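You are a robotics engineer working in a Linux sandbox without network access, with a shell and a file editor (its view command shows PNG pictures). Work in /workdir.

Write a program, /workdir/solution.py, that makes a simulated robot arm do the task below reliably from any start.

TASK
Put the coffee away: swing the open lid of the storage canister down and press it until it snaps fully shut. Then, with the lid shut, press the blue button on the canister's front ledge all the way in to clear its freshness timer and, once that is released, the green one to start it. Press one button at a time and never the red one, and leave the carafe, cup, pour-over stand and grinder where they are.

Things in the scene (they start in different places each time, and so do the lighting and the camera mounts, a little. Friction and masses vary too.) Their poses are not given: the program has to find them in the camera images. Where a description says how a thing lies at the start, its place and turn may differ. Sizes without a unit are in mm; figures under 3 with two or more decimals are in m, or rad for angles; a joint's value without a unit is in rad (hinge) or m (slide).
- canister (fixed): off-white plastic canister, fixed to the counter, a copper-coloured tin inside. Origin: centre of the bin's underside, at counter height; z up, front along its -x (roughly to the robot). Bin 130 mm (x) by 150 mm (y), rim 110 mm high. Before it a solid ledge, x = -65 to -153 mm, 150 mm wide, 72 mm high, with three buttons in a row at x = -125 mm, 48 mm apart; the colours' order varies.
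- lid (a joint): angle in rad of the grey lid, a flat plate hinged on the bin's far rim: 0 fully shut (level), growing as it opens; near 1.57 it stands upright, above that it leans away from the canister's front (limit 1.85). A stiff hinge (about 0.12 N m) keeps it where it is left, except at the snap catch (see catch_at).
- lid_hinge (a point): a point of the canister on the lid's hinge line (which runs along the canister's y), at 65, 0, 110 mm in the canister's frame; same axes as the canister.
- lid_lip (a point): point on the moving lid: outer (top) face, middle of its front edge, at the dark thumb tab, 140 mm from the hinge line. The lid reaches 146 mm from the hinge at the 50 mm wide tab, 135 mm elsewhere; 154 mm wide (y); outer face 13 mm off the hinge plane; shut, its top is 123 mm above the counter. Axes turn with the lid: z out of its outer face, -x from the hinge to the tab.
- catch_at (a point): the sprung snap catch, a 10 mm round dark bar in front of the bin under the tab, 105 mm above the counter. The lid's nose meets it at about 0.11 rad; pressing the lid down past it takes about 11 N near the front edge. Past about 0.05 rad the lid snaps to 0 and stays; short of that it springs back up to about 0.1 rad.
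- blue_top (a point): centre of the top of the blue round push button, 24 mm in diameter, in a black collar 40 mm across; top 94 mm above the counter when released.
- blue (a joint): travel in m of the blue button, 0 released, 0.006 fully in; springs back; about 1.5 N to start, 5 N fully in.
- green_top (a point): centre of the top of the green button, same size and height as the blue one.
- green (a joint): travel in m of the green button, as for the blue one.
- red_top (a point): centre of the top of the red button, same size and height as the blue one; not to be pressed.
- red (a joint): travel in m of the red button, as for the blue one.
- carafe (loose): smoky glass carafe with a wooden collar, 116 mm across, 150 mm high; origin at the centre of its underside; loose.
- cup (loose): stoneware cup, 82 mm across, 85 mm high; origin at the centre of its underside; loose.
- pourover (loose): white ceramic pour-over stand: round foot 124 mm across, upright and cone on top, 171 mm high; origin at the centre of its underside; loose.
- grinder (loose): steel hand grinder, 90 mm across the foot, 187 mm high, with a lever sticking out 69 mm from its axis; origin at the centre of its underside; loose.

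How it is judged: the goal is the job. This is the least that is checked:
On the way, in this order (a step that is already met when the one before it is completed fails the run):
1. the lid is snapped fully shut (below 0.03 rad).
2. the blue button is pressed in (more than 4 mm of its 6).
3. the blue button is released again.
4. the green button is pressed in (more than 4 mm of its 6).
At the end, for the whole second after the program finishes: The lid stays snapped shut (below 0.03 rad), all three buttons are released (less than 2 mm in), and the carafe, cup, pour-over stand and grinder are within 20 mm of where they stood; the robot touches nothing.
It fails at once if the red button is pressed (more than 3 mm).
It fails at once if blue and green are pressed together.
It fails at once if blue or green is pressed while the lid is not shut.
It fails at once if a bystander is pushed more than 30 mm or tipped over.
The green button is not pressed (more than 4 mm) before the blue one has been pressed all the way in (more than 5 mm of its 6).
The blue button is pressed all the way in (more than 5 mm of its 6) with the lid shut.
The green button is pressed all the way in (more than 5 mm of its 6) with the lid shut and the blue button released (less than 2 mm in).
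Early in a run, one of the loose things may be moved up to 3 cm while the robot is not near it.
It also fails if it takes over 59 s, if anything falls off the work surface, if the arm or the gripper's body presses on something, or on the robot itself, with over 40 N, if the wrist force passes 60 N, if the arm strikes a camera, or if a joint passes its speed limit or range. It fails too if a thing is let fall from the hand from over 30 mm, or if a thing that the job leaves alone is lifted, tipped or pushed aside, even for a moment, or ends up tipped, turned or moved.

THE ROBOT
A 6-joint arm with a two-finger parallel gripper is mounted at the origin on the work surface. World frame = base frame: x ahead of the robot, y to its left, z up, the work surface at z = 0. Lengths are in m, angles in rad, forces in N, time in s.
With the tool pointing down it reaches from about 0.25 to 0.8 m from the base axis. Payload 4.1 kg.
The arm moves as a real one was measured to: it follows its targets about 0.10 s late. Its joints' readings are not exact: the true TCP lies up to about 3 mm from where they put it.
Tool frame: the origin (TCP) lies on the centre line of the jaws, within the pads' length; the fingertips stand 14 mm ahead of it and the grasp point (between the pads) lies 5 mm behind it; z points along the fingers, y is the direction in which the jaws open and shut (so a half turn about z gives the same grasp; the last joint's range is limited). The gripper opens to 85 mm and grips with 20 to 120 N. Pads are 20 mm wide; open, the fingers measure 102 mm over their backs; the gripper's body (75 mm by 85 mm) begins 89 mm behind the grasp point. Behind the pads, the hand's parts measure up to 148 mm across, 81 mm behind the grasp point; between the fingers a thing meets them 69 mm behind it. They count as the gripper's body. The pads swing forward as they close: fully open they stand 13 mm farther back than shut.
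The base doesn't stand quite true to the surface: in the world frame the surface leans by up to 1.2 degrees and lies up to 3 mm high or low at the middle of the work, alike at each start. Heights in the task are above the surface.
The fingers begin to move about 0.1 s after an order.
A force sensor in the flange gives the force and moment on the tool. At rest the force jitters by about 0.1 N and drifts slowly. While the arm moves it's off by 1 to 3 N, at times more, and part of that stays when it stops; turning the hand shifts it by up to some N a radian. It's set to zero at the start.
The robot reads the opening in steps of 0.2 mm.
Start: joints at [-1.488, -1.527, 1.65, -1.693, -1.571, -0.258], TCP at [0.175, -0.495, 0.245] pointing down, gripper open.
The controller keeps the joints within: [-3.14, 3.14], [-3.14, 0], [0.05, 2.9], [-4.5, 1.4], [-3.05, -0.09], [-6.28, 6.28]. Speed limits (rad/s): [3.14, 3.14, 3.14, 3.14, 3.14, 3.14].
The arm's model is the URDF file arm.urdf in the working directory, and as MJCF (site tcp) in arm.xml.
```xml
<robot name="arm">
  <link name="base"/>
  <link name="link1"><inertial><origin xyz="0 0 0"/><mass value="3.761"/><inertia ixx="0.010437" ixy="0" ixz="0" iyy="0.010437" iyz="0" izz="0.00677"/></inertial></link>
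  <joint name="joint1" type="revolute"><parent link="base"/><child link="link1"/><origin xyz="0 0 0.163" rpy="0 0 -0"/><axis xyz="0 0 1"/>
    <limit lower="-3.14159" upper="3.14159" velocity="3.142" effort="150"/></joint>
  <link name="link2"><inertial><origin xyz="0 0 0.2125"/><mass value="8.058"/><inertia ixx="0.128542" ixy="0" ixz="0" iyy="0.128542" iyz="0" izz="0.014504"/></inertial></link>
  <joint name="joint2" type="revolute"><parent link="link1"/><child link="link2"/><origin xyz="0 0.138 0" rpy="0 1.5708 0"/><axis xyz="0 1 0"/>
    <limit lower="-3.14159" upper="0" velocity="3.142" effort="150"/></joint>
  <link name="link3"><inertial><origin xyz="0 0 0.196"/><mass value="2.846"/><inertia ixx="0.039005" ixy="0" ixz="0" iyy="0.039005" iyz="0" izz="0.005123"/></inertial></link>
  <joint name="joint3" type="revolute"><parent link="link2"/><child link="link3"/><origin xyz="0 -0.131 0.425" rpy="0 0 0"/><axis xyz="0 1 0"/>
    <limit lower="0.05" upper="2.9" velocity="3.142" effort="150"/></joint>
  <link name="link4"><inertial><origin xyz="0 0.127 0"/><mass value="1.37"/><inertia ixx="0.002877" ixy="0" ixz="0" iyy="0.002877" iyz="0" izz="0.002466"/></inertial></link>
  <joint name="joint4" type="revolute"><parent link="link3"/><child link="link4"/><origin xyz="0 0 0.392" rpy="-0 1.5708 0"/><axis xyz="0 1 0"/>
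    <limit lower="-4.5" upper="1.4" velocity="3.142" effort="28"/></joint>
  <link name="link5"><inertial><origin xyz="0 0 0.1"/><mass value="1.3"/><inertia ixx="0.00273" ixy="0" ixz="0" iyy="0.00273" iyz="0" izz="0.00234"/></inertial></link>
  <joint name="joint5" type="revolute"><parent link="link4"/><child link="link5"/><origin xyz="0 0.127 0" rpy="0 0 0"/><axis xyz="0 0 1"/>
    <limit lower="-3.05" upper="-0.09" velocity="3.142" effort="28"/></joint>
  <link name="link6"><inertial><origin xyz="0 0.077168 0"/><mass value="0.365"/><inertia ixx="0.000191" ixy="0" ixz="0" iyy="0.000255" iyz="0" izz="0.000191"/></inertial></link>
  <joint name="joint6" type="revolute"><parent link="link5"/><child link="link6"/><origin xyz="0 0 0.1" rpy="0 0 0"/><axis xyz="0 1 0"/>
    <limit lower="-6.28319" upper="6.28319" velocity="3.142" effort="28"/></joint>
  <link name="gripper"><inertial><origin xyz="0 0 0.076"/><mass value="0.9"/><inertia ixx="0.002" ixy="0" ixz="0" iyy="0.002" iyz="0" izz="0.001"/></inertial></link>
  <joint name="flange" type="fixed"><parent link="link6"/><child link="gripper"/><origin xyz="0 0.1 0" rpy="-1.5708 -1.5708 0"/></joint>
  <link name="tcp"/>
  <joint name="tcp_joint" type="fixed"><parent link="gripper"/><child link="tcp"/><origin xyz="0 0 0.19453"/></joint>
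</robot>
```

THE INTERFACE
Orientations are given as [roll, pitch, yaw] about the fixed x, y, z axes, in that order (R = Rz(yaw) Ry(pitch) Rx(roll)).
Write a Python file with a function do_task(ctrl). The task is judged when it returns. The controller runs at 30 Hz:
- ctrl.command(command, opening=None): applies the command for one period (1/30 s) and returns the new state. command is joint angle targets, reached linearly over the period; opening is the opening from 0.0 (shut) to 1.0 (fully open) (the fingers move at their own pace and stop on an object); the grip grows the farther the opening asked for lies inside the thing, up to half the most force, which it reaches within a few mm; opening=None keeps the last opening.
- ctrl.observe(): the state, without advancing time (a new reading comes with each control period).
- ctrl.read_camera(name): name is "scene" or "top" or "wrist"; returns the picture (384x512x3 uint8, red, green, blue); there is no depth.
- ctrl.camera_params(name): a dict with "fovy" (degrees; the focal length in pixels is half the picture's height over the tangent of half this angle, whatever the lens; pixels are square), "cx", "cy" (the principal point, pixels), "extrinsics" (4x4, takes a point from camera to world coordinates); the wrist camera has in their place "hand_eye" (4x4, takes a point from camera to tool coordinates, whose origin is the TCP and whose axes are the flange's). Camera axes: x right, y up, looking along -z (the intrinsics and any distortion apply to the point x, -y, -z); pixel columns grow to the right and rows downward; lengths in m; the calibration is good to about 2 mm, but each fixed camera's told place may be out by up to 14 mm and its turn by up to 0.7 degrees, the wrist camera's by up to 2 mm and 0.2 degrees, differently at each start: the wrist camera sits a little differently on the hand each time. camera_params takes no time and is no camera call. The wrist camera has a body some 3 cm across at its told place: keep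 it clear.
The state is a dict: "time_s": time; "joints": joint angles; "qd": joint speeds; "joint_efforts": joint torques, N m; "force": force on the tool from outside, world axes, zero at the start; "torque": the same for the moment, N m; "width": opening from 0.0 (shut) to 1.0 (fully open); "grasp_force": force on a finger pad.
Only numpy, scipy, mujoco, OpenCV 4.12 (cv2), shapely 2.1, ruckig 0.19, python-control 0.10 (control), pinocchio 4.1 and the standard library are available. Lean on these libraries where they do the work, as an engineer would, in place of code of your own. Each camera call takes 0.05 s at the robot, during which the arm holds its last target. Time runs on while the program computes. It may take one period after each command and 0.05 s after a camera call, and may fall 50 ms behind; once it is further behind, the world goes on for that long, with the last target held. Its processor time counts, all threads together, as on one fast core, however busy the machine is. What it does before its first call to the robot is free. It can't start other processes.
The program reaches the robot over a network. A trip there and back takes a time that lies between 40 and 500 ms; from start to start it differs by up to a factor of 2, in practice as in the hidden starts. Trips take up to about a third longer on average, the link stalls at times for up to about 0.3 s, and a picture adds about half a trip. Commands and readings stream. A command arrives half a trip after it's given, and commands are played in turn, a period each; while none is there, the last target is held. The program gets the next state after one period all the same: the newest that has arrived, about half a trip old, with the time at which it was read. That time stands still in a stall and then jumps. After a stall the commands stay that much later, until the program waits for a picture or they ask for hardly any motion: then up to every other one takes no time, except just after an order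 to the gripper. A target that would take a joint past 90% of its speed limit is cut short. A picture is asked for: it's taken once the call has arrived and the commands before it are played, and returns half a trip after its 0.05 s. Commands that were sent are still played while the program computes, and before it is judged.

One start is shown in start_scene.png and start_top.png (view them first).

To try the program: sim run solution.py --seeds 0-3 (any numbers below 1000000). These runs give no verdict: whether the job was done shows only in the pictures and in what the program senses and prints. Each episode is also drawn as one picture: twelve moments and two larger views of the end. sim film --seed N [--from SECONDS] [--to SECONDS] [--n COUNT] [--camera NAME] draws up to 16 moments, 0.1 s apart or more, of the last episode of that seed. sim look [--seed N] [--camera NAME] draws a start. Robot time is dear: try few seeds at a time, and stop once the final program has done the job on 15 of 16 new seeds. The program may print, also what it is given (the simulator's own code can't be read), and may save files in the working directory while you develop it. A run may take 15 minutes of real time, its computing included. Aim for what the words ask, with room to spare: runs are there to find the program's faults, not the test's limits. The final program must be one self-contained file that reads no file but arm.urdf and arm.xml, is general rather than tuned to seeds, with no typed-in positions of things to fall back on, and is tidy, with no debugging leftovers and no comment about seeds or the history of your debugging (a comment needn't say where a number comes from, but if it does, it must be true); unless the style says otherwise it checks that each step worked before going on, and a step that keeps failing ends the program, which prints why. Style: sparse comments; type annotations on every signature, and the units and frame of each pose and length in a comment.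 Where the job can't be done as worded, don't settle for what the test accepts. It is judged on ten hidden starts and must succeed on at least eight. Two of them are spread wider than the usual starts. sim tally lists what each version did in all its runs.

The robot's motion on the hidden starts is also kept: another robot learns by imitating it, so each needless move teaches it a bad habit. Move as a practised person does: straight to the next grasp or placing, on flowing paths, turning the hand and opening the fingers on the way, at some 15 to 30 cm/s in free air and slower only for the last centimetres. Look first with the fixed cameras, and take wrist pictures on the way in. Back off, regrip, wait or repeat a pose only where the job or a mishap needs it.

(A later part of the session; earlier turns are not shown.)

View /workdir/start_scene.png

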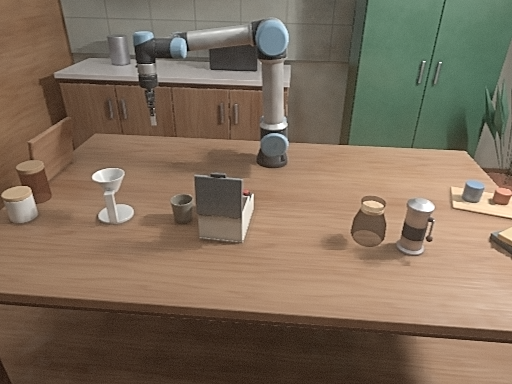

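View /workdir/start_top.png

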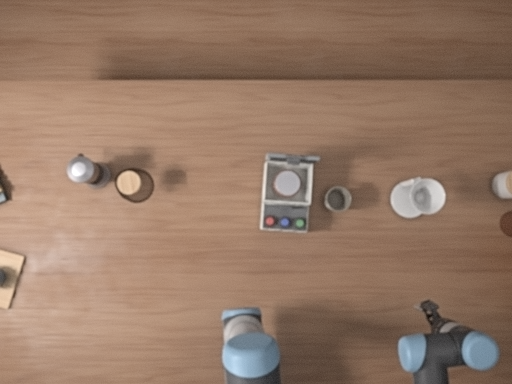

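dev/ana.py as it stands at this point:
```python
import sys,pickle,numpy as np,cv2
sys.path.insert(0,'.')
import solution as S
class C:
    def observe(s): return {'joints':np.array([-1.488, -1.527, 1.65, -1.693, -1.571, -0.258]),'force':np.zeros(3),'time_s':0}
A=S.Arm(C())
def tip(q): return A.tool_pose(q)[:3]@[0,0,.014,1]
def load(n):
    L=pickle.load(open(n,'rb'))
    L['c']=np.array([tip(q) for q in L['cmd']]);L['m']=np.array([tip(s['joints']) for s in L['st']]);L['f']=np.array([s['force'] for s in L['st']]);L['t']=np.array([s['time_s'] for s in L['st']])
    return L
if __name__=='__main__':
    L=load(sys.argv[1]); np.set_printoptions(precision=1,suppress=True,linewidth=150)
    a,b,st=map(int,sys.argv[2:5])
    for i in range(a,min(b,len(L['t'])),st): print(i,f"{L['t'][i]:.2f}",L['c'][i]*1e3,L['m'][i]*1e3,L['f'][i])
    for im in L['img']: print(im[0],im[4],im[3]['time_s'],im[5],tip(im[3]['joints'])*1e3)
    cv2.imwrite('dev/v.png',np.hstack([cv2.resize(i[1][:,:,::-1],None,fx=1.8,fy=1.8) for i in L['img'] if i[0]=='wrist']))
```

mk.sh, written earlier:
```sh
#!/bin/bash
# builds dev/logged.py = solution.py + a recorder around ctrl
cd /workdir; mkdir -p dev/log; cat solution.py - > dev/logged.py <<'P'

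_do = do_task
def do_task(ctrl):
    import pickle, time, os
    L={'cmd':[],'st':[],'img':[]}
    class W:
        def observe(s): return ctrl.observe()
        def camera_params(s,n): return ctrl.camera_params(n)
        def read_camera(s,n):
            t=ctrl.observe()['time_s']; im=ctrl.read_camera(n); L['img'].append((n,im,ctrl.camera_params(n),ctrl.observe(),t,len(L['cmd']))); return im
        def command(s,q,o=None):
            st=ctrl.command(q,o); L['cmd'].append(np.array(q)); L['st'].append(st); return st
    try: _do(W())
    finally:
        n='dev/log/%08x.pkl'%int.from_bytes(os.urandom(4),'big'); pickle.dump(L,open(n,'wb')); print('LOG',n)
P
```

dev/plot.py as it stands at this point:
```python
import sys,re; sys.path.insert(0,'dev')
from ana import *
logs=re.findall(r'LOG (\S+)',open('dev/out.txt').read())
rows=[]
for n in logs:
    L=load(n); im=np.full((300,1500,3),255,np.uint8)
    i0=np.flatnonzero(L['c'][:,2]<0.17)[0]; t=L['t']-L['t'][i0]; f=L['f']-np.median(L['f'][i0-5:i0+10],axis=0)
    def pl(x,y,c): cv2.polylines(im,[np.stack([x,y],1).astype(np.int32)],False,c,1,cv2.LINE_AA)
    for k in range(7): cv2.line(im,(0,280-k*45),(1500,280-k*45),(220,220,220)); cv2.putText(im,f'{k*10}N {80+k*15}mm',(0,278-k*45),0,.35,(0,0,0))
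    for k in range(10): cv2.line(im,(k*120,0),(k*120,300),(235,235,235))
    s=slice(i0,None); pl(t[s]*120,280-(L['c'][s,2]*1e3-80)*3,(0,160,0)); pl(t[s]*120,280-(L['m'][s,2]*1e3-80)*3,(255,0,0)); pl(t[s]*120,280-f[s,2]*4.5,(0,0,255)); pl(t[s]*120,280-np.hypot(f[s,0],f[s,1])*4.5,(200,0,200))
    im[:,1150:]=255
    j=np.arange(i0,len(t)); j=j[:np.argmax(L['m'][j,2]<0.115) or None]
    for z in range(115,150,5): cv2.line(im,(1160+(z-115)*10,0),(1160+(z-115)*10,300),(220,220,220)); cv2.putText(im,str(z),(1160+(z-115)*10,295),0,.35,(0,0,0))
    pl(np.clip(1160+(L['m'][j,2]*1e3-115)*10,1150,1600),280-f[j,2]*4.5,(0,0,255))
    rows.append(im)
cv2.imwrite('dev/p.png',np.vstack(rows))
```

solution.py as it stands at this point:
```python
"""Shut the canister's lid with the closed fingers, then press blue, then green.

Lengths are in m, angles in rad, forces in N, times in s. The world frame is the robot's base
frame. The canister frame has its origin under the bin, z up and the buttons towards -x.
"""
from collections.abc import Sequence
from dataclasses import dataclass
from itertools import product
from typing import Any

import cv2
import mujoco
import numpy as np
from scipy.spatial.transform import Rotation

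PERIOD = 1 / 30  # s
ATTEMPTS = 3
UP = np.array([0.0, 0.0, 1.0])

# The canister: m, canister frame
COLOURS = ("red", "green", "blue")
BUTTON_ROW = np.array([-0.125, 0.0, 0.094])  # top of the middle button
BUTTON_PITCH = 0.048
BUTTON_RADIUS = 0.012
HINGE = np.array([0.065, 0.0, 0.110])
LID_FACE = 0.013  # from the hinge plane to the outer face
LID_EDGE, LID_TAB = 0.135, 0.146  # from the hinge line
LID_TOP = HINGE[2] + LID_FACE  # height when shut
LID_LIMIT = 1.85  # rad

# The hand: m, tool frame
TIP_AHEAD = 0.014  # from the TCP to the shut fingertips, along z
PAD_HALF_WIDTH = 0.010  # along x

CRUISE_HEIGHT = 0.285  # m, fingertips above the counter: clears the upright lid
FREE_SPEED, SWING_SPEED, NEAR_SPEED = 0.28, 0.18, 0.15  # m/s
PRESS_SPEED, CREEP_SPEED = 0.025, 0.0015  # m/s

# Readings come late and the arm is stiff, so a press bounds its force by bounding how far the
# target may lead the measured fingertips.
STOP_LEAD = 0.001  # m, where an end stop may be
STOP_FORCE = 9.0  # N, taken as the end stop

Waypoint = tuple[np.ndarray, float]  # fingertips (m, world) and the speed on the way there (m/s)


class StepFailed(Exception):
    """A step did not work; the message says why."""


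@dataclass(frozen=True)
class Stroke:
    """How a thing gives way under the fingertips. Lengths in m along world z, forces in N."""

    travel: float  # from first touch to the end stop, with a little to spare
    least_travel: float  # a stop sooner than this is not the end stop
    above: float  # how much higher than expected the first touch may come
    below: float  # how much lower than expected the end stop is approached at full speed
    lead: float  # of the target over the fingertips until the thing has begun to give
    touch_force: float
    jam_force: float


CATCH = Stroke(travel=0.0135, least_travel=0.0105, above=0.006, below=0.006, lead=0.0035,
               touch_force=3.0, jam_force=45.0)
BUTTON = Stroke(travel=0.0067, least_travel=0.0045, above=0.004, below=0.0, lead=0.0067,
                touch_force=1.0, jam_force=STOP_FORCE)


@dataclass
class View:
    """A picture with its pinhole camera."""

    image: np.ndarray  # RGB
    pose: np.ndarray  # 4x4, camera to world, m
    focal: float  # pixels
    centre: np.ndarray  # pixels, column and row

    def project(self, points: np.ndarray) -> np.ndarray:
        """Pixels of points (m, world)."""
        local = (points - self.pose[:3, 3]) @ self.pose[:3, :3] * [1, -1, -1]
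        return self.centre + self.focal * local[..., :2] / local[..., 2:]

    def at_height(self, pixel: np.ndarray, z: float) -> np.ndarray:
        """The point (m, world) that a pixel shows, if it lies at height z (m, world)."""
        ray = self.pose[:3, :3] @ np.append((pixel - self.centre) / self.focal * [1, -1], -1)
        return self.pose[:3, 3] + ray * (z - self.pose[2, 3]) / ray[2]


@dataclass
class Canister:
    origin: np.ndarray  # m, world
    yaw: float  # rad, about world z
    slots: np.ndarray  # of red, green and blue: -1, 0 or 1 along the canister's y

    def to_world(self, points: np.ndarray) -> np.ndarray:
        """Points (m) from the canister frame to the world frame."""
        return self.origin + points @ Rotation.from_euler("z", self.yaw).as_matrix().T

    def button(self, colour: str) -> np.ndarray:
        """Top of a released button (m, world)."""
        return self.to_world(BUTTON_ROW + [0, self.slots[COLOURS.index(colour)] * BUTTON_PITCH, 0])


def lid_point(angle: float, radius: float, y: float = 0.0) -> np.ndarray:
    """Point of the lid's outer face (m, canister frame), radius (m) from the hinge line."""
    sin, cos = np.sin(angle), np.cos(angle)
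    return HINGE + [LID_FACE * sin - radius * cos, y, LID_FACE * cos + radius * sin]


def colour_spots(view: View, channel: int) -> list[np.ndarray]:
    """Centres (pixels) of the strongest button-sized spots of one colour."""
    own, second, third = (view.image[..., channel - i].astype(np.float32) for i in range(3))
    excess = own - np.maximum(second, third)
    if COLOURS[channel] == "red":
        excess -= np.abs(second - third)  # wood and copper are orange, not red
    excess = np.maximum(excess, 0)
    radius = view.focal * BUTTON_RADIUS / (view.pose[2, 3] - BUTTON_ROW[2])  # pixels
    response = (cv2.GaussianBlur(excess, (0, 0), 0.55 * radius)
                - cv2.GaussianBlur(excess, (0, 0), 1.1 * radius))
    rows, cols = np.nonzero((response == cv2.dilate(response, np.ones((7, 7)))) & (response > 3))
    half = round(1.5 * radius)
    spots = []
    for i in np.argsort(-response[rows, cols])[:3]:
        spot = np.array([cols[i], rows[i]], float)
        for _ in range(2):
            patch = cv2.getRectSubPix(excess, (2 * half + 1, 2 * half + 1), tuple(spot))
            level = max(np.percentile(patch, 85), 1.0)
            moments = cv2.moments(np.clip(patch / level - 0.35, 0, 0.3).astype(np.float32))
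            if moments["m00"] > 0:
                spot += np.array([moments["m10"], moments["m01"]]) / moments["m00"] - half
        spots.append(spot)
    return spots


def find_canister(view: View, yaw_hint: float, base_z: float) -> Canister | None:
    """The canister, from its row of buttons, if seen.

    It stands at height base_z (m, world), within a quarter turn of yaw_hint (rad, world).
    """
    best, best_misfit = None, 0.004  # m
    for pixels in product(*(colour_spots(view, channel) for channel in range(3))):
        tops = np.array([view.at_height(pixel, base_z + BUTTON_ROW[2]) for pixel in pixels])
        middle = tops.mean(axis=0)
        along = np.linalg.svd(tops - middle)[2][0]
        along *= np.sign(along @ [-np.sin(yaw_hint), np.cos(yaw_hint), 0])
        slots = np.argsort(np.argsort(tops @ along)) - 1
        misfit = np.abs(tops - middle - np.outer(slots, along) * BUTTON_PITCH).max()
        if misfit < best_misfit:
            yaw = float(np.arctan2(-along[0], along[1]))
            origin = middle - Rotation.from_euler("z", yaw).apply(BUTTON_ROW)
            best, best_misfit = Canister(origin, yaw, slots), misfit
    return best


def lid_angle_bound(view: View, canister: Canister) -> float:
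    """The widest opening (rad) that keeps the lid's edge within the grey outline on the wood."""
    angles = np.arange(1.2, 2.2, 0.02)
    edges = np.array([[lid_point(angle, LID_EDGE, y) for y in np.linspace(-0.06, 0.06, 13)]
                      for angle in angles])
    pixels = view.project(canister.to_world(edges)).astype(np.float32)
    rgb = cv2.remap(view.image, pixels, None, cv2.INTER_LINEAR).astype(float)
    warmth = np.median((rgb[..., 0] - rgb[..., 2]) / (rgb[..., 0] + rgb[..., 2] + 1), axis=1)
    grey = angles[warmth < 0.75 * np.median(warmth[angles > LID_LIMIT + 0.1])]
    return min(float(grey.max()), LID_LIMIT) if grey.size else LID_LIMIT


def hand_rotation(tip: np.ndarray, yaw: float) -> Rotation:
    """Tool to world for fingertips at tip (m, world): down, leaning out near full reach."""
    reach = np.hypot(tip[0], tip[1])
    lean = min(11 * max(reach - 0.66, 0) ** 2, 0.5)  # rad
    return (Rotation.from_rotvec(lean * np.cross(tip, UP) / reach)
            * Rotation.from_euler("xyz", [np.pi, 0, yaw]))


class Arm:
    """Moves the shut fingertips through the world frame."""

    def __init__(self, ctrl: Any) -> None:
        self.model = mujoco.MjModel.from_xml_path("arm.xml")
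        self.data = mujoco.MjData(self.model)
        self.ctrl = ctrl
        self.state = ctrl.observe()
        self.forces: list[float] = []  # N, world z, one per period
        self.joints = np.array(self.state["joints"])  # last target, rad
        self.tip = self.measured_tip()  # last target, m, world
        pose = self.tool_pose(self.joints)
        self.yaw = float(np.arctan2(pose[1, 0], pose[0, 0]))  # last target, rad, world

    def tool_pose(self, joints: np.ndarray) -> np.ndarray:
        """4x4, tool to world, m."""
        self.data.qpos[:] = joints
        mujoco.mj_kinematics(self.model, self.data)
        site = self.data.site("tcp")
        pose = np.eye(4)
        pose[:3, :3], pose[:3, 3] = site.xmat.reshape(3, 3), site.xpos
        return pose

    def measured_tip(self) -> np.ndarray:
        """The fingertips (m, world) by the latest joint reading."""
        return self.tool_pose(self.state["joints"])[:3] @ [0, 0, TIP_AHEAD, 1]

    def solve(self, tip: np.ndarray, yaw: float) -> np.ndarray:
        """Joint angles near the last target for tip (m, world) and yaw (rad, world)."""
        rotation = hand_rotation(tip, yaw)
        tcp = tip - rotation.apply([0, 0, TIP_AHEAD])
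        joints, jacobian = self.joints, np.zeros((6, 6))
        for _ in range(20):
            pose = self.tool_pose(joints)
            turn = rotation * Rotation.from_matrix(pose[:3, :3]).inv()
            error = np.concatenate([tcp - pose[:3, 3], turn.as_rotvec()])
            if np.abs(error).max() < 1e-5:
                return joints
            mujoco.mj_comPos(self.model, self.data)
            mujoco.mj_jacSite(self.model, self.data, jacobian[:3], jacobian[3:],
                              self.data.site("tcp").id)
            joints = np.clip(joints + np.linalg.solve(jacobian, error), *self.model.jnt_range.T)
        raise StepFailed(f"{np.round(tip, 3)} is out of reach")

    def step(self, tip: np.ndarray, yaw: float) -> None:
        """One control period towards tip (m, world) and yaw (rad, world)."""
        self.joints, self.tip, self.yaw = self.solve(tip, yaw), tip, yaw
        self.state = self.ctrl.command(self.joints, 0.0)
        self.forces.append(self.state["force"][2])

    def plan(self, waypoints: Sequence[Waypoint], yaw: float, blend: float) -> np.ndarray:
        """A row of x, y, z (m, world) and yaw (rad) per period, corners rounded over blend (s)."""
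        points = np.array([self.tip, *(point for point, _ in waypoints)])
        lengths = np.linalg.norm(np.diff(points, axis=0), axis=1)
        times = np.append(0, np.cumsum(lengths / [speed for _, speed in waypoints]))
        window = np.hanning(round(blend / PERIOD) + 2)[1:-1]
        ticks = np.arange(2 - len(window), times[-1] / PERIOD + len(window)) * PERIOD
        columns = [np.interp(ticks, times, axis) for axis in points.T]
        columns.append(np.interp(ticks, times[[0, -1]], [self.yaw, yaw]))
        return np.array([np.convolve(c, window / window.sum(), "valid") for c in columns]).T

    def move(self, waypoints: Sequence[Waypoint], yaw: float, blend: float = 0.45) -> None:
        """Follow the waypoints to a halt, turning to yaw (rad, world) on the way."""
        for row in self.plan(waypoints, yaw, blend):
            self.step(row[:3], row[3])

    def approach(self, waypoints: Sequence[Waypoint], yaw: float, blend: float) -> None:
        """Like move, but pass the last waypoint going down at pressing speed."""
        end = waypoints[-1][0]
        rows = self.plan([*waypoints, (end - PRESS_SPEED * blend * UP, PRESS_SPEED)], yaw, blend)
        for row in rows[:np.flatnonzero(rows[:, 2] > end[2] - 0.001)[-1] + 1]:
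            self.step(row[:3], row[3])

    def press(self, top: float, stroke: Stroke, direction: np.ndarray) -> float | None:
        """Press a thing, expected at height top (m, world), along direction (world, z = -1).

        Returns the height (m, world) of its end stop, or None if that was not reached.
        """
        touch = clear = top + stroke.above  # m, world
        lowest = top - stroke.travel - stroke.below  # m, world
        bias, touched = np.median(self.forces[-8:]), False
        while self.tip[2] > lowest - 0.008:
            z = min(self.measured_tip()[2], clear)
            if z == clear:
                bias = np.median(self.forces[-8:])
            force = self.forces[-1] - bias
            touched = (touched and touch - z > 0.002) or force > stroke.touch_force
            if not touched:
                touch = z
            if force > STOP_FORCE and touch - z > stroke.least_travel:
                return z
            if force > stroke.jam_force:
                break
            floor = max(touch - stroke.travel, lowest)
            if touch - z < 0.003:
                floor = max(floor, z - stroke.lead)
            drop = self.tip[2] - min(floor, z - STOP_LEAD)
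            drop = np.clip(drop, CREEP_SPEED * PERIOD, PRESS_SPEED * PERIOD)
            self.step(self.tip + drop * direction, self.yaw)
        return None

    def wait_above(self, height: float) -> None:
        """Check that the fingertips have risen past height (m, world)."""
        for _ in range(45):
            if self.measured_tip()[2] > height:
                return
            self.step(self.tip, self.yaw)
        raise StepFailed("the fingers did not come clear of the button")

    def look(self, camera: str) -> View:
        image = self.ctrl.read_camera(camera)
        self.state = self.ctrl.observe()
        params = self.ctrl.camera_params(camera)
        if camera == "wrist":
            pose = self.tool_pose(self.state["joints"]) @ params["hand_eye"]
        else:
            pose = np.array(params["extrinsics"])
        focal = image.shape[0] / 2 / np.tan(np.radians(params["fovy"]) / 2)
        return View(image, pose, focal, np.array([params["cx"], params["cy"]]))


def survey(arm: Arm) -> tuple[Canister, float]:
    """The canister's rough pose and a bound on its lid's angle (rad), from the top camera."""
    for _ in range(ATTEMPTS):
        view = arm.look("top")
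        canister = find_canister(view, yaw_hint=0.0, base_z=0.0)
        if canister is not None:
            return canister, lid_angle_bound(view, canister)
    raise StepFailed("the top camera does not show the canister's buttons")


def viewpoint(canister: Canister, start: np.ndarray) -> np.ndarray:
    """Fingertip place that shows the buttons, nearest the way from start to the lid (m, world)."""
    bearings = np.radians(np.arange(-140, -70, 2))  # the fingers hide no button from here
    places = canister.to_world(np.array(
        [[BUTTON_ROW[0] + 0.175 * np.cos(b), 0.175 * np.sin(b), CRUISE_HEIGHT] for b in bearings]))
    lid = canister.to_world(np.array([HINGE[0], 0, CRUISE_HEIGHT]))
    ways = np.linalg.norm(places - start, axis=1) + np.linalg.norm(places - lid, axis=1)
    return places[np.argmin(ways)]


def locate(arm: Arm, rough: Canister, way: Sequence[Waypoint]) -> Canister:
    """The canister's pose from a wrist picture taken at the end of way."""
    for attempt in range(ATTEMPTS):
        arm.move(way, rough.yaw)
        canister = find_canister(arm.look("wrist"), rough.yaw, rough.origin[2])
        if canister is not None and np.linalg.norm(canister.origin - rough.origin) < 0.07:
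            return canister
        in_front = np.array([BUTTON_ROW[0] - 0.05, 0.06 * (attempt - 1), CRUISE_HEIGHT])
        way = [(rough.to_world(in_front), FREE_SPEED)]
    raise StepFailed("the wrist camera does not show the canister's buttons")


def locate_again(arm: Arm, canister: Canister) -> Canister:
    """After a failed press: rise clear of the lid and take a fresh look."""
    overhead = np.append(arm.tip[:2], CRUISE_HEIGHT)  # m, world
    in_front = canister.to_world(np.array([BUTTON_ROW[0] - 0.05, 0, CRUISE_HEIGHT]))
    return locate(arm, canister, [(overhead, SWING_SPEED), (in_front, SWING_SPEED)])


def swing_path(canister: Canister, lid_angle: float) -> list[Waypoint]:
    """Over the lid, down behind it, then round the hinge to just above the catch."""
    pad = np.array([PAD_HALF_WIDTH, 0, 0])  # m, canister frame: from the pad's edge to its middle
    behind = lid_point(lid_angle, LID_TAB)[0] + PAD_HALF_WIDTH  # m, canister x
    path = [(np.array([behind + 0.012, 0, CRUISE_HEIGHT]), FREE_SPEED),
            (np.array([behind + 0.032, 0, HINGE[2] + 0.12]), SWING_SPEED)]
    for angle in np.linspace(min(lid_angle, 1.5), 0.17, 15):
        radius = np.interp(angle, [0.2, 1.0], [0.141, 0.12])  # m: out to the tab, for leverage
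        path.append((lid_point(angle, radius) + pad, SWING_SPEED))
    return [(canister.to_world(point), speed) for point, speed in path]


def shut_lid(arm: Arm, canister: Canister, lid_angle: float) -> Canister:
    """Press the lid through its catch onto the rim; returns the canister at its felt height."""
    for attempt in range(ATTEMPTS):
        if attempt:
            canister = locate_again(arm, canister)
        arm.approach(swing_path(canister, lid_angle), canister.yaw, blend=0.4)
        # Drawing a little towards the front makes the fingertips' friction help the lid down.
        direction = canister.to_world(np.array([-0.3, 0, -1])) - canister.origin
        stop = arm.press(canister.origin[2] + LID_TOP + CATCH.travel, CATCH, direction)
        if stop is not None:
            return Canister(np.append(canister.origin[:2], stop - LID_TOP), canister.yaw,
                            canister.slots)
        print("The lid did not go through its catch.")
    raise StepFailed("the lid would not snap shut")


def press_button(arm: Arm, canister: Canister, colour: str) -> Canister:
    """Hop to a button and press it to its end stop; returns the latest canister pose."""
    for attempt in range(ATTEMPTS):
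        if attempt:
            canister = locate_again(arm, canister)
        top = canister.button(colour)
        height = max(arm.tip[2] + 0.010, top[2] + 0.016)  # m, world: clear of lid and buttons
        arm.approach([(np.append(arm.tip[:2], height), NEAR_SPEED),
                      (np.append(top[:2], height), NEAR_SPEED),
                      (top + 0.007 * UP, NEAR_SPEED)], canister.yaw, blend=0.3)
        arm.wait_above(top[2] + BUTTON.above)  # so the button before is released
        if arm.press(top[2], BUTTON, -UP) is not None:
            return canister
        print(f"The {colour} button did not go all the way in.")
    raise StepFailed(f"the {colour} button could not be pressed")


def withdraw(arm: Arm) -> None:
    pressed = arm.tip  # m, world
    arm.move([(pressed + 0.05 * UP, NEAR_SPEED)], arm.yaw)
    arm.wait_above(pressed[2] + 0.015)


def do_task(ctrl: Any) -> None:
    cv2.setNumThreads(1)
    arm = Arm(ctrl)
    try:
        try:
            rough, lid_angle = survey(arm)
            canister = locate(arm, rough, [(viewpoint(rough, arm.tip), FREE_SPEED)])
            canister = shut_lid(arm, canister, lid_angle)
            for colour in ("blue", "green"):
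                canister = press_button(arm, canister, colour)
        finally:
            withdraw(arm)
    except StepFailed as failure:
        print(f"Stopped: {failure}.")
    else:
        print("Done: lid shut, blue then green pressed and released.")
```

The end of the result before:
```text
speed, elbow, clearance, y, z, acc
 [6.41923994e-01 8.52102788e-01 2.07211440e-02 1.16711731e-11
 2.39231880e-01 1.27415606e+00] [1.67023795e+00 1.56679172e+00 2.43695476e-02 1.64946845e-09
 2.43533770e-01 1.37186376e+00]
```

```bash
cd /workdir; dev/mk.sh; sim run dev/logged.py --seeds 14,20,44,47 | tee dev/out.txt; python dev/plot.py
cat > dev/ends.py <<'E'
import re,cv2,numpy as np
t=open('dev/out.txt').read(); P=re.findall(r'picture: (\S+)',t)
ims=[cv2.resize(cv2.imread(p)[675:],None,fx=.75,fy=.75,interpolation=cv2.INTER_AREA) for p in P]
if len(ims)%2: ims.append(ims[0]*0)
cv2.imwrite('dev/e.png',np.vstack([np.hstack(ims[i:i+2]) for i in range(0,len(ims),2)]))
E
python dev/ends.py
```

View /workdir/dev/p.png

View /workdir/dev/e.png

```text
seed 14: ran (19.82 s)
  peaks (forces smoothed over 0.04 s; joint_speed as a share of its limit): {'wrist_N': 47.48, 'joint_speed': 0.31}
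  printed:
    The lid did not go through its catch.
    Done: lid shut, blue then green pressed and released.
    LOG dev/log/56e98028.pkl
seed 20: ran (12.85 s)
  peaks (forces smoothed over 0.04 s; joint_speed as a share of its limit): {'wrist_N': 38.42, 'joint_speed': 0.22}
  printed:
    Done: lid shut, blue then green pressed and released.
    LOG dev/log/305b3c2e.pkl
seed 44: ran (13.41 s)
  peaks (forces smoothed over 0.04 s; joint_speed as a share of its limit): {'wrist_N': 25.82, 'joint_speed': 0.43}
  printed:
    Done: lid shut, blue then green pressed and released.
    LOG dev/log/992e9f71.pkl
seed 47: ran (14.58 s)
  peaks (forces smoothed over 0.04 s; joint_speed as a share of its limit): {'wrist_N': 37.67, 'joint_speed': 0.31}
  printed:
    Done: lid shut, blue then green pressed and released.
    LOG dev/log/f9a4791e.pkl
seed 14 drawn, picture: /workdir/pics/film_11_14.png
seed 20 drawn, picture: /workdir/pics/film_11_20.png
seed 44 drawn, picture: /workdir/pics/film_11_44.png
seed 47 drawn, picture: /workdir/pics/film_11_47.png
4 run
```

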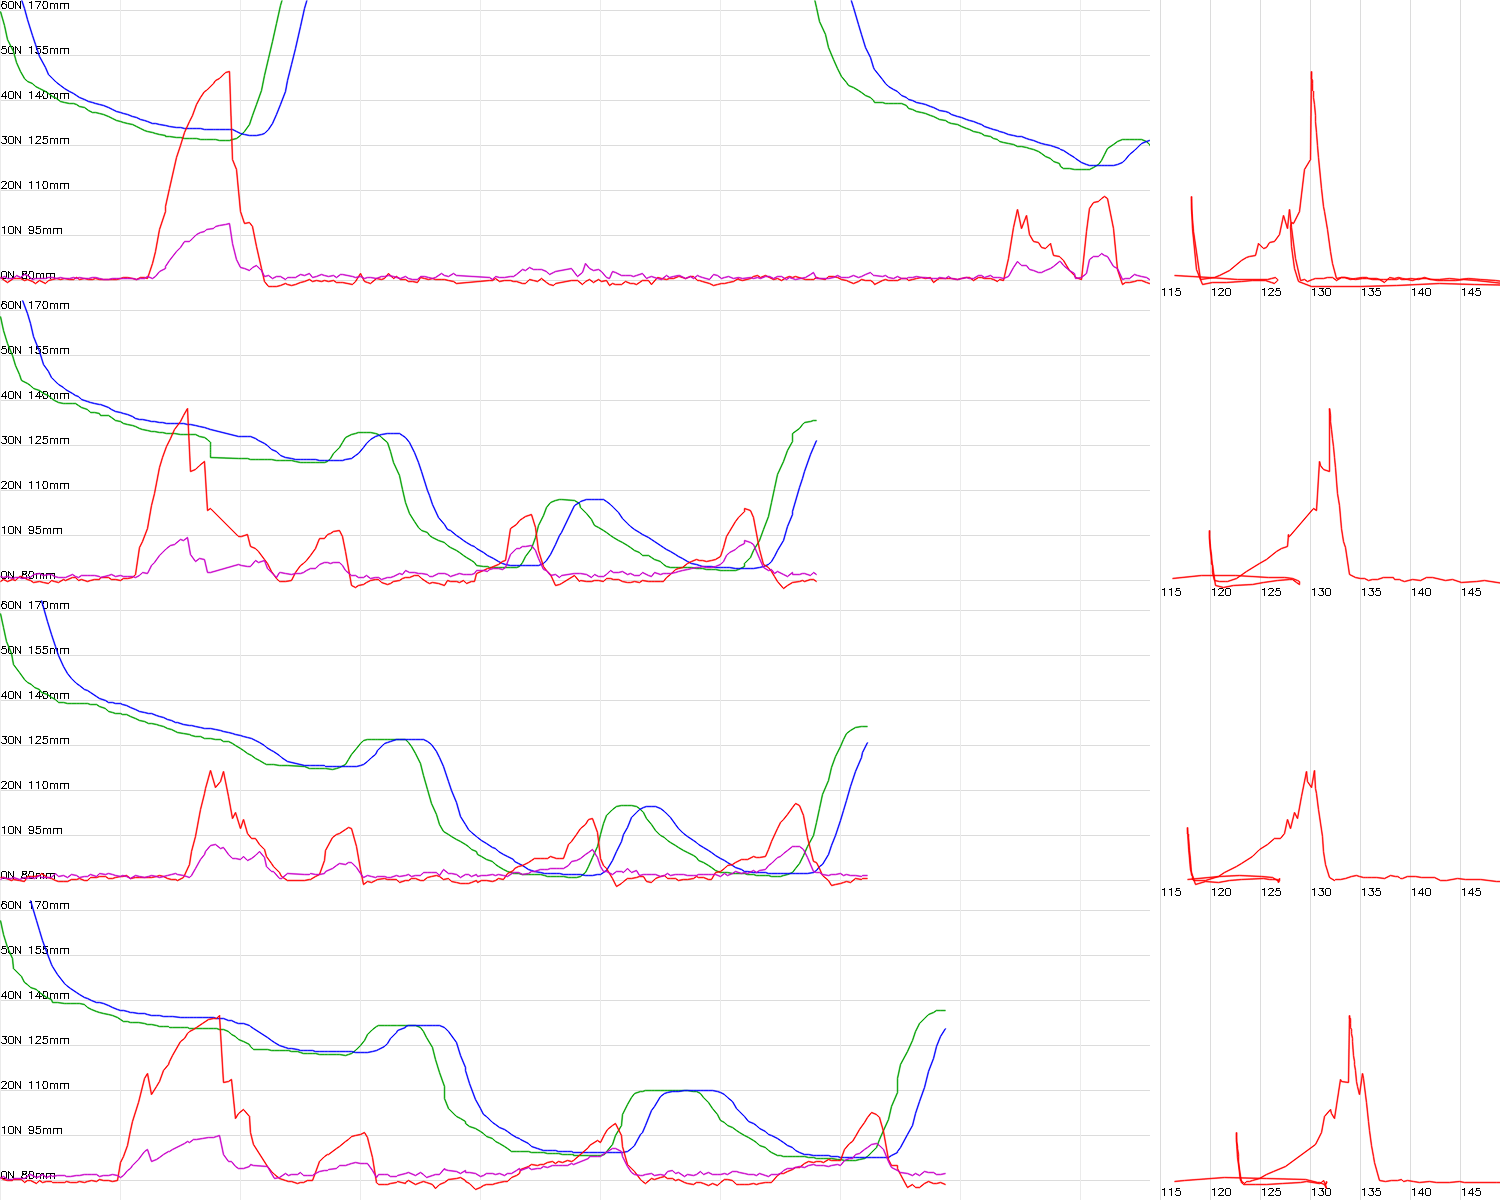

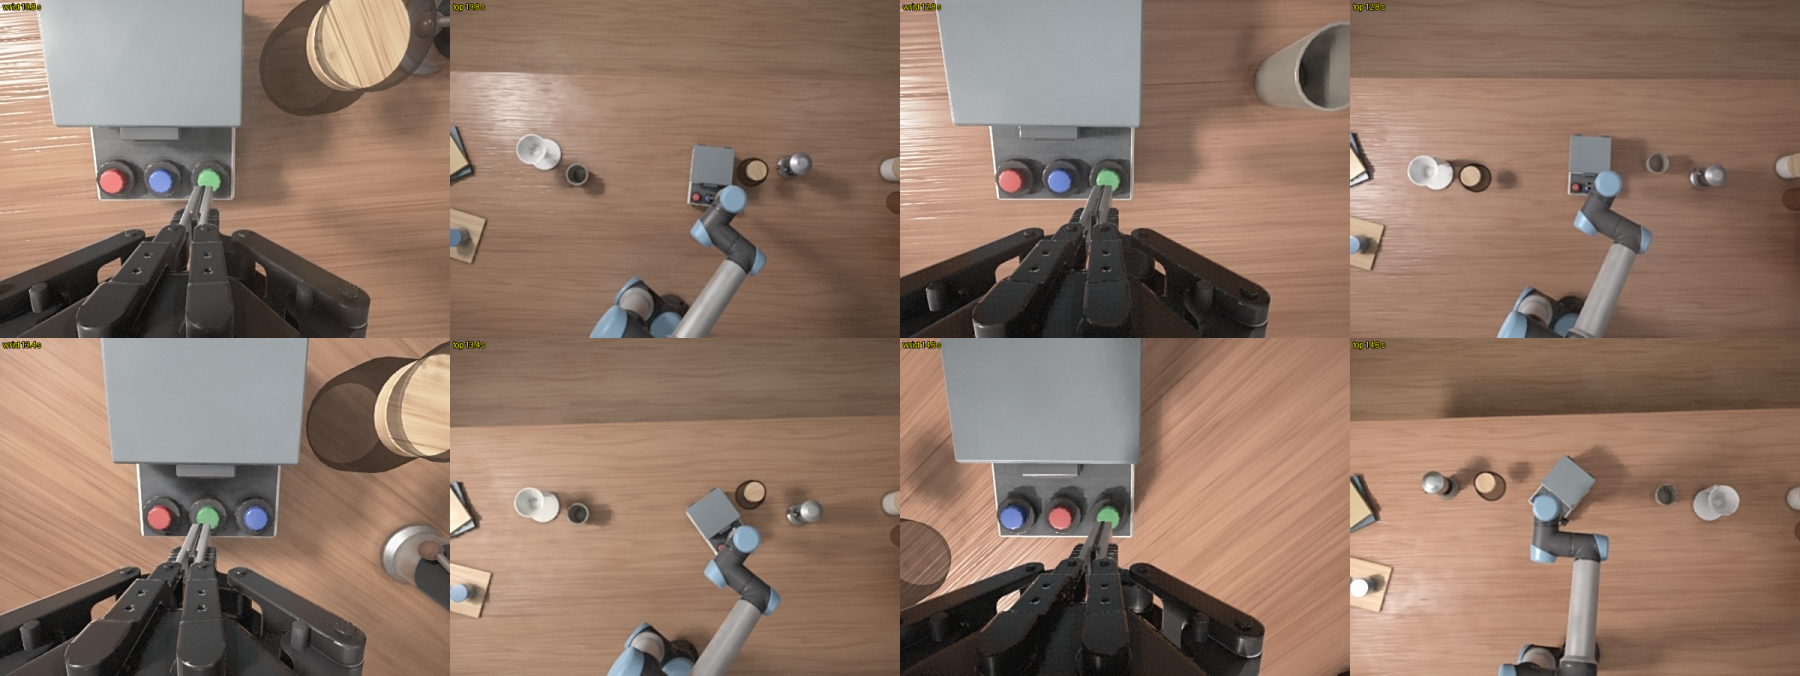

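```bash
cd /workdir; cat > dev/exp.py <<'E'
import sys,subprocess
v,drift=sys.argv[1:3]
s=open('dev/logged.py').read()
s=s.replace("        arm.approach(swing_path(canister, lid_angle), canister.yaw, blend=0.4)\n",f"""        p=swing_path(canister, lid_angle); e=p[-1][0]; d=canister.to_world(np.array([-{drift}, 0, -1])) - canister.origin
        arm.move([*p,(e+d*(e[2]-0.1245),{v})], canister.yaw, blend=0.3)
        for _ in range(12): arm.step(arm.tip,arm.yaw)
        raise StepFailed('exp')
""")
open('dev/expr.py','w').write(s)
E
python dev/exp.py 0.06 0.3; sim run dev/expr.py --seeds 14,47 | tee dev/out.txt;python dev/exp.py 0.12 0.3; sim run dev/expr.py --seeds 14 | tee -a dev/out.txt; python dev/plot.py
```

View /workdir/dev/p.png

```text
seed 14: ran (7.98 s)
  peaks (forces smoothed over 0.04 s; joint_speed as a share of its limit): {'wrist_N': 31.65, 'joint_speed': 0.23}
  printed:
    Stopped: exp.
    LOG dev/log/ba9a5923.pkl
seed 47: ran (8.47 s)
  peaks (forces smoothed over 0.04 s; joint_speed as a share of its limit): {'wrist_N': 30.42, 'joint_speed': 0.31}
  printed:
    Stopped: exp.
    LOG dev/log/d9650182.pkl
seed 14 drawn, picture: /workdir/pics/film_13_14.png
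seed 47 drawn, picture: /workdir/pics/film_13_47.png
2 run
seed 14: ran (7.78 s)
  peaks (forces smoothed over 0.04 s; joint_speed as a share of its limit): {'wrist_N': 23.87, 'joint_speed': 0.23}
  printed:
    Stopped: exp.
    LOG dev/log/54f5a8c2.pkl
seed 14 drawn, picture: /workdir/pics/film_14_14.png
1 run
```

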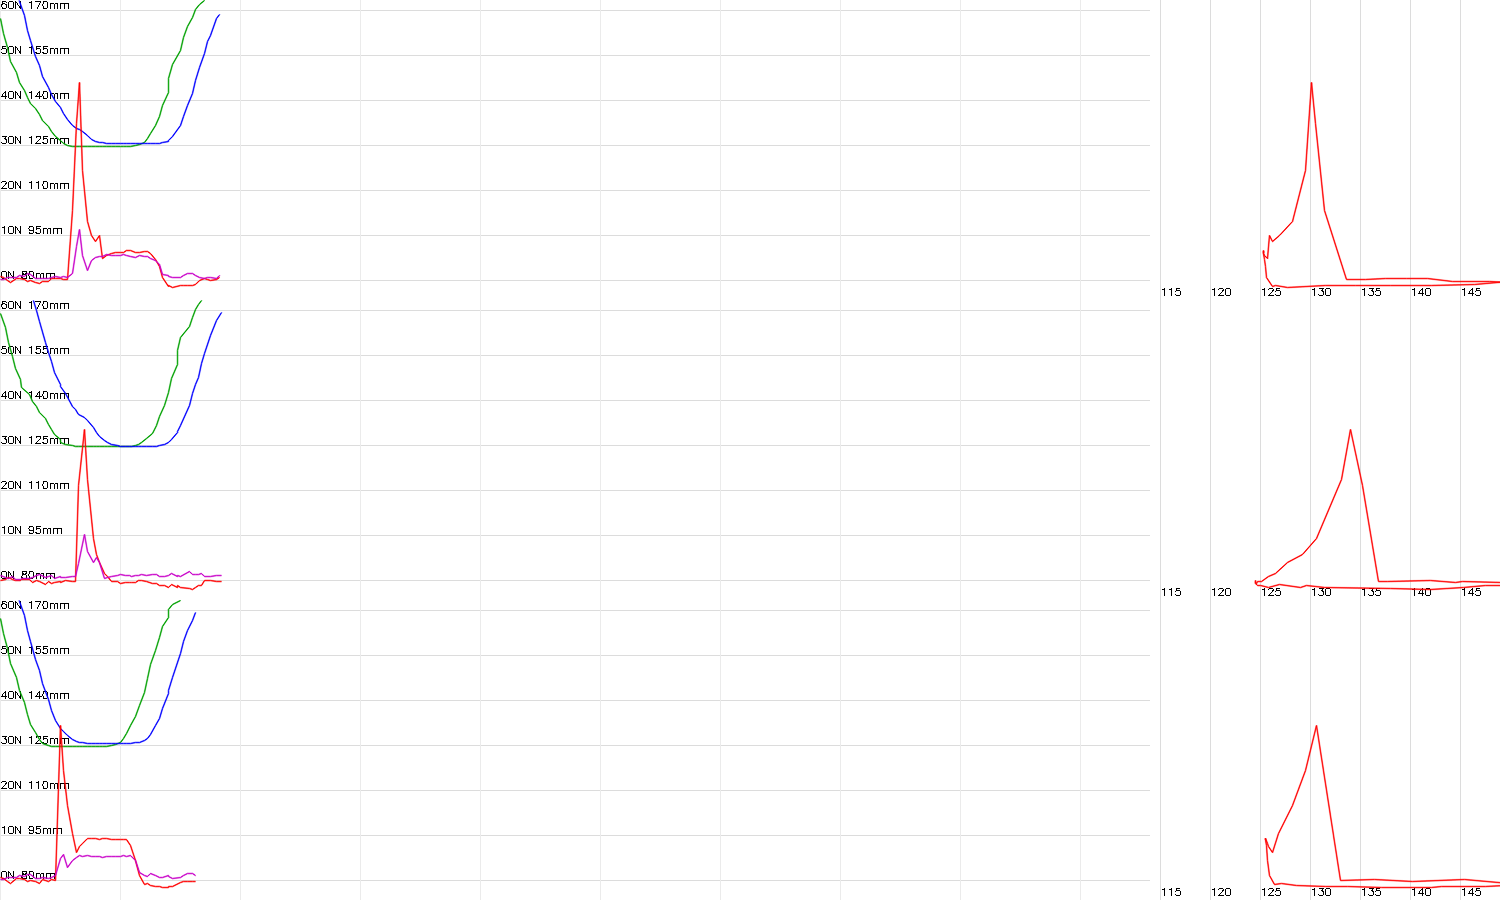

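```bash
cd /workdir; cat > dev/zfit.py <<'E'
import sys,glob; sys.path.insert(0,'dev')
from ana import *
from itertools import product
for n in sorted(glob.glob('dev/log/*.pkl')):
    L=load(n); z=L['m'][:,2]; f=L['f'][:,2]
    lid=(z>0.11)&(z<0.14); c=z[np.argmax(lid&(f>3))]
    k=np.flatnonzero((z<c-0.0105)&(z>.11)&(f>9)); stop=z[k[0]] if len(k) else np.nan
    bs=z[(z<.1)&(f>9)]
    for w in [i for i in L['img'] if i[0]=='wrist'][:2]:
        p=w[2]; v=S.View(w[1],A.tool_pose(w[3]['joints'])@p['hand_eye'],192/np.tan(np.radians(p['fovy'])/2),np.array([p['cx'],p['cy']]))
        px=[S.colour_spots(v,ch)[0] for ch in range(3)]; P=np.array([v.at_height(q,.094) for q in px])
        span=max(np.linalg.norm(a-b) for a in P for b in P); h=v.pose[2,3]-.094
        dz=h-h*.096/span
        print(n,np.round(P.mean(0)[:2],3),f'vis dz {dz*1e3:5.1f}  contact-136 {c*1e3-136:5.1f} stop-123 {stop*1e3-123:5.1f}',np.round(np.array(px)).tolist())
E
python dev/zfit.py
```

```text
dev/log/18f3a9e2.pkl [ 0.493 -0.024] vis dz  -1.1  contact-136  -3.4 stop-123   nan [[215.0, 201.0], [147.0, 203.0], [181.0, 202.0]]
dev/log/18f3a9e2.pkl [ 0.493 -0.025] vis dz  -1.7  contact-136  -3.4 stop-123   nan [[216.0, 201.0], [148.0, 202.0], [182.0, 202.0]]
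dev/log/22e47783.pkl [ 0.483 -0.018] vis dz  -1.3  contact-136  -1.0 stop-123   nan [[163.0, 82.0], [200.0, 81.0], [125.0, 82.0]]
dev/log/305b3c2e.pkl [ 0.491 -0.066] vis dz  -0.1  contact-136  -2.4 stop-123  -3.0 [[65.0, 175.0], [136.0, 174.0], [100.0, 175.0]]
dev/log/54f5a8c2.pkl [ 0.448 -0.139] vis dz  -1.9  contact-136  -5.3 stop-123   nan [[85.0, 175.0], [155.0, 175.0], [120.0, 175.0]]
dev/log/56e98028.pkl [ 0.448 -0.139] vis dz  -1.9  contact-136  -3.8 stop-123  -4.6 [[85.0, 175.0], [155.0, 175.0], [120.0, 175.0]]
dev/log/56e98028.pkl [ 0.447 -0.138] vis dz  -7.8  contact-136  -3.8 stop-123  -4.6 [[204.0, 143.0], [275.0, 143.0], [240.0, 143.0]]
dev/log/576a59d9.pkl [ 0.492 -0.025] vis dz  -0.4  contact-136  -2.2 stop-123  -3.0 [[162.0, 222.0], [94.0, 223.0], [128.0, 223.0]]
dev/log/576a59d9.pkl [ 0.494 -0.026] vis dz  -5.2  contact-136  -2.2 stop-123  -3.0 [[341.0, 205.0], [235.0, 204.0], [288.0, 205.0]]
dev/log/992e9f71.pkl [ 0.447 -0.21 ] vis dz  -4.7  contact-136  -4.4 stop-123  -5.2 [[109.0, 88.0], [147.0, 87.0], [184.0, 87.0]]
dev/log/a0831745.pkl [ 0.492 -0.025] vis dz  -0.4  contact-136  -2.1 stop-123   nan [[162.0, 222.0], [94.0, 223.0], [128.0, 223.0]]
dev/log/aa2b1974.pkl [0.545 0.048] vis dz   0.2  contact-136  -0.3 stop-123  -1.2 [[157.0, 216.0], [89.0, 218.0], [123.0, 217.0]]
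dev/log/aa2b1974.pkl [0.547 0.047] vis dz  -5.7  contact-136  -0.3 stop-123  -1.2 [[341.0, 204.0], [235.0, 202.0], [288.0, 204.0]]
dev/log/ba9a5923.pkl [ 0.448 -0.139] vis dz  -1.9  contact-136  -4.6 stop-123   nan [[85.0, 175.0], [155.0, 175.0], [120.0, 175.0]]
dev/log/c7175456.pkl [0.463 0.067] vis dz  -0.2  contact-136  -0.4 stop-123   nan [[96.0, 228.0], [163.0, 227.0], [130.0, 228.0]]
dev/log/d9650182.pkl [0.562 0.109] vis dz  -2.0  contact-136  -0.7 stop-123   nan [[139.0, 218.0], [172.0, 218.0], [105.0, 219.0]]
dev/log/f9a4791e.pkl [0.562 0.109] vis dz  -2.0  contact-136   0.5 stop-123  -0.3 [[139.0, 218.0], [172.0, 218.0], [105.0, 219.0]]
```

```bash
cd /workdir; python - <<'E'
s=open('solution.py').read()
def cut(a,b,new):
    global s
    i=s.index(a); j=s.index(b,i); s=s[:i]+new+s[j:]
cut('PRESS_SPEED, CREEP','Waypoint =','''SNAP_SPEED, PRESS_SPEED, CREEP_SPEED = 0.06, 0.025, 0.0015  # m/s

# Readings come late and the arm is stiff. So a press runs ahead only as far as the thing is known
# to give, and feels for the end stop with its target just below the measured fingertips.
CATCH_TRAVEL = 0.0135  # m, fingertips from meeting the catch to the shut lid
BUTTON_TRAVEL = 0.0067  # m, the button's stroke and the fingertips' give
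STOP_LEAD = 0.001  # m
STOP_FORCE = 9.0  # N, taken as an end stop
PRESS_PERIODS = 210  # time limit of a press

''')
cut('@dataclass(frozen=True)','@dataclass\nclass View','')
cut('    def approach(','    def wait_above','''    def approach(self, waypoints: Sequence[Waypoint], yaw: float, speed: float,
                 blend: float) -> None:
        """Like move, but pass the last waypoint going down at speed (m/s)."""
        end = waypoints[-1][0]
        rows = self.plan([*waypoints, (end - speed * blend * UP, speed)], yaw, blend)
        for row in rows[:np.flatnonzero(rows[:, 2] > end[2] - 0.001)[-1] + 1]:
            self.step(row[:3], row[3])

    def feel(self, clear: float) -> tuple[float, float]:
        """Fingertip height (m, world), at most clear, and the upward force on them (N).

        Nothing is touched above height clear (m, world), so the sensor is tared there.
        """
        z = self.measured_tip()[2]
        if z >= clear:
            self.tare = float(np.median(self.forces[-8:]))
            return clear, 0.0
        return z, self.forces[-1] - self.tare

    def sink(self, floor: float, speed: float, direction: np.ndarray = -UP) -> None:
        """One period along direction (world, z = -1): at speed (m/s) as far as height floor
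        (m, world), feeling its way beyond."""
        drop = self.tip[2] - min(floor, self.measured_tip()[2] - STOP_LEAD)
        drop = np.clip(drop, CREEP_SPEED * PERIOD, speed * PERIOD)
        self.step(self.tip + drop * direction, self.yaw)

''')
s=s.replace('''one per period
''','''one per period
        self.tare = 0.0  # N, world z
''')
cut('def shut_lid(','def withdraw','''def snap_catch(arm: Arm, canister: Canister) -> float | None:
    """Push the lid briskly through its catch, which sticks if eased in, and on to the rim.

    Returns the felt height of the shut lid (m, world), or None if it did not get there.
    """
    highest_shut = canister.origin[2] + LID_TOP + 0.005  # m, world
    clear = free = highest_shut + CATCH_TRAVEL  # m, world: the catch is met below free
    met = None  # m, world: where the catch was first felt
    through = False
    # Drawing a little towards the front offsets the fingertips' backward drag on the lid.
    direction = canister.to_world(np.array([-0.3, 0, -1])) - canister.origin
    for _ in range(PRESS_PERIODS):
        z, force = arm.feel(clear)
        loaded = force > 4.0
        if loaded:
            met = z if met is None else met
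            through = through or met - z > 0.009
        elif met is None and free - z < 0.005:  # a longer gap in the readings could hide the catch
            free = z
        elif z < highest_shut:
            through = True
        if through and force > STOP_FORCE:
            return z
        if min(arm.forces[-4:]) - arm.tare > 48.0 or z < highest_shut - 0.018:
            break
        floor = free - CATCH_TRAVEL
        if loaded and not through:
            floor = min(floor, z - 0.0035)
        arm.sink(floor, SNAP_SPEED, direction)
    return None


def shut_lid(arm: Arm, canister: Canister, lid_angle: float) -> Canister:
    """Swing the lid down and snap it shut; returns the canister at its felt height."""
    for attempt in range(ATTEMPTS):
        if attempt:
            canister = locate_again(arm, canister)
        arm.approach(swing_path(canister, lid_angle), canister.yaw, SNAP_SPEED, blend=0.4)
        shut = snap_catch(arm, canister)
        if shut is not None:
            return replace(canister, origin=np.append(canister.origin[:2], shut - LID_TOP))
        print("The lid did not go through its catch.")
    raise StepFailed("the lid would not snap shut")


def bottom_out(arm: Arm, top: float) -> bool:
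    """Press the button expected at height top (m, world); whether it went all the way in."""
    clear = free = top + 0.004  # m, world: the button is met below free
    arm.wait_above(clear)
    for _ in range(PRESS_PERIODS):
        z, force = arm.feel(clear)
        if force < 1.0:
            free = z
        if force > STOP_FORCE or z < top - 2 * BUTTON_TRAVEL:
            return force > STOP_FORCE and free - z > 0.0045
        arm.sink(max(free, top) - BUTTON_TRAVEL, PRESS_SPEED)
    return False


def press_button(arm: Arm, canister: Canister, colour: str) -> Canister:
    """Hop to a button and press it to its end stop; returns the latest canister pose."""
    for attempt in range(ATTEMPTS):
        if attempt:
            canister = locate_again(arm, canister)
        top = canister.button(colour)
        height = max(arm.tip[2] + 0.010, top[2] + 0.016)  # m, world: clear of lid and buttons
        arm.approach([(np.append(arm.tip[:2], height), NEAR_SPEED),
                      (np.append(top[:2], height), NEAR_SPEED),
                      (top + 0.007 * UP, NEAR_SPEED)], canister.yaw, PRESS_SPEED, blend=0.3)
        if bottom_out(arm, top[2]):
            return canister
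        print(f"The {colour} button did not go all the way in.")
    raise StepFailed(f"the {colour} button could not be pressed")


''')
s=s.replace('import dataclass','import dataclass, replace').replace("1.5), 0.17, 15)","1.5), 0.2, 15)")
s=s.replace('"the fingers did not come clear of the button"','"the fingers did not come clear of the buttons"')
s=s[:s.index('def do_task')]+'''def put_coffee_away(arm: Arm) -> None:
    rough, lid_angle = survey(arm)
    canister = locate(arm, rough, [(viewpoint(rough, arm.tip), FREE_SPEED)])
    try:
        canister = shut_lid(arm, canister, lid_angle)
        for colour in ("blue", "green"):
            canister = press_button(arm, canister, colour)
    finally:
        withdraw(arm)


def do_task(ctrl: Any) -> None:
    cv2.setNumThreads(1)
    try:
        put_coffee_away(Arm(ctrl))
    except StepFailed as failure:
        print(f"Stopped: {failure}.")
    else:
        print("Done: lid shut, blue then green pressed and released.")
'''
open('solution.py','w').write(s)
E
cat > dev/sim1d.py <<'E'
import sys;sys.path.insert(0,'.')
import numpy as np, solution as S
rng=np.random.default_rng(0)
class M(S.Arm):
    def __init__(s,law,z0,k):
        s.law,s.k=law,k; s.tip=np.array([.55,0,z0]); s.yaw=0; s.forces=[0]*8; s.tare=0; s.zf=z0; s.z=z0; s.zm=z0; s.n=0
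        s.half=rng.integers(1,8); s.cq=[z0]*(s.half+2); s.hist=[(z0,0)]*20; s.stall=rng.integers(8,45); s.len=rng.integers(0,10); s.F=[]; s.both=rng.random()<.7; s.zmin=1
    def measured_tip(s): return np.array([.55,0,s.zm])
    def step(s,tip,yaw):
        s.tip=tip; s.cq.append(tip[2]); s.n+=1; st=s.stall<=s.n<s.stall+s.len
        if not(st and s.both): s.tgt=s.cq.pop(0)
        s.zf+=.6*(s.tgt-s.zf)
        z=s.z
        if s.zf>z: z=s.zf
        while s.k*(z-s.zf)>s.law(z)+1e-6 and z>s.zf: z-=2e-5
        s.z=z; f=min(max(s.k*(z-s.zf),0),s.law(z)); s.F.append((z,f)); s.zmin=min(s.zmin,z); s.hist.append((z,f+rng.normal(0,.3)))
        if not st: s.zm,s.fm=s.hist[-1-s.half-(rng.random()<.3)]
        s.forces.append(s.fm)
res=[]
for i in range(1500):
    dz=rng.uniform(-.0075,.004); stop=.123+dz; tr=rng.uniform(.013,.0142); c=stop+tr; pk=rng.uniform(12,46)
    def law(z):
        d=c-z
        if d<0: return 0
        if z<stop: return 2e4*(stop-z)
        return min(2e4*d,np.interp(d,[.002,.0035,.005,.008,.011],[pk,pk*.45+3,pk*.15+5,pk*.05+2.5,0]))
    a=M(law,.19,rng.uniform(11e3,20e3)); can=S.Canister(np.array([.6,0,0]),0,np.array([-1,0,1]))
    a.approach([(np.array([.55,0,.1507]),.18)],0,S.SNAP_SPEED,.4); r=S.snap_catch(a,can); n=a.n
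    a.move([(a.tip+.03*S.UP,.15)],0); [a.step(a.tip,0) for _ in range(20)]
    res.append((r is not None,r is not None and r>stop+.001,max([f for z,f in a.F if z<stop]+[0]),n/30,dz*1e3))
r=np.array(res,float); print('lid ok',r[:,0].mean(),'false',r[:,1].sum(),'stopF',np.percentile(r[:,2],[50,99,100]),'time',np.percentile(r[:,3],[50,95,100])); print(r[(r[:,0]==0)|(r[:,1]==1)|(r[:,2]>45)][:12])
res=[]
for i in range(800):
    top=.094+rng.uniform(-.003,.003)
    law=lambda z: 0 if z>top else min(2e4*(top-z),1.5+3.5*(top-z)/.0063) if z>top-.0063 else 5+4e4*(top-.0063-z)
    a=M(law,.11,rng.uniform(15e3,35e3)); a.approach([(np.array([.55,0,.101]),.15)],0,S.PRESS_SPEED,.3); ok=S.bottom_out(a,.094); n=a.n
    a.move([(a.tip+.03*S.UP,.15)],0); [a.step(a.tip,0) for _ in range(20)]
    res.append((ok,top-a.zmin,max(f for z,f in a.F),n/30))
r=np.array(res,float); print('button ok',r[:,0].mean(),r[:,1].min(),np.percentile(r[:,2],[50,99,100]),np.percentile(r[:,3],[50,100]))
E
python dev/sim1d.py
```

```text
lid ok 1.0 false 0.0 stopF [15.14555362 20.76044166 21.4734789 ] time [2.63333333 4.6        7.26666667]
[]
button ok 1.0 0.006511916757996977 [20.72559471 31.33825426 38.50174939] [1.93333333 5.23333333]
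```

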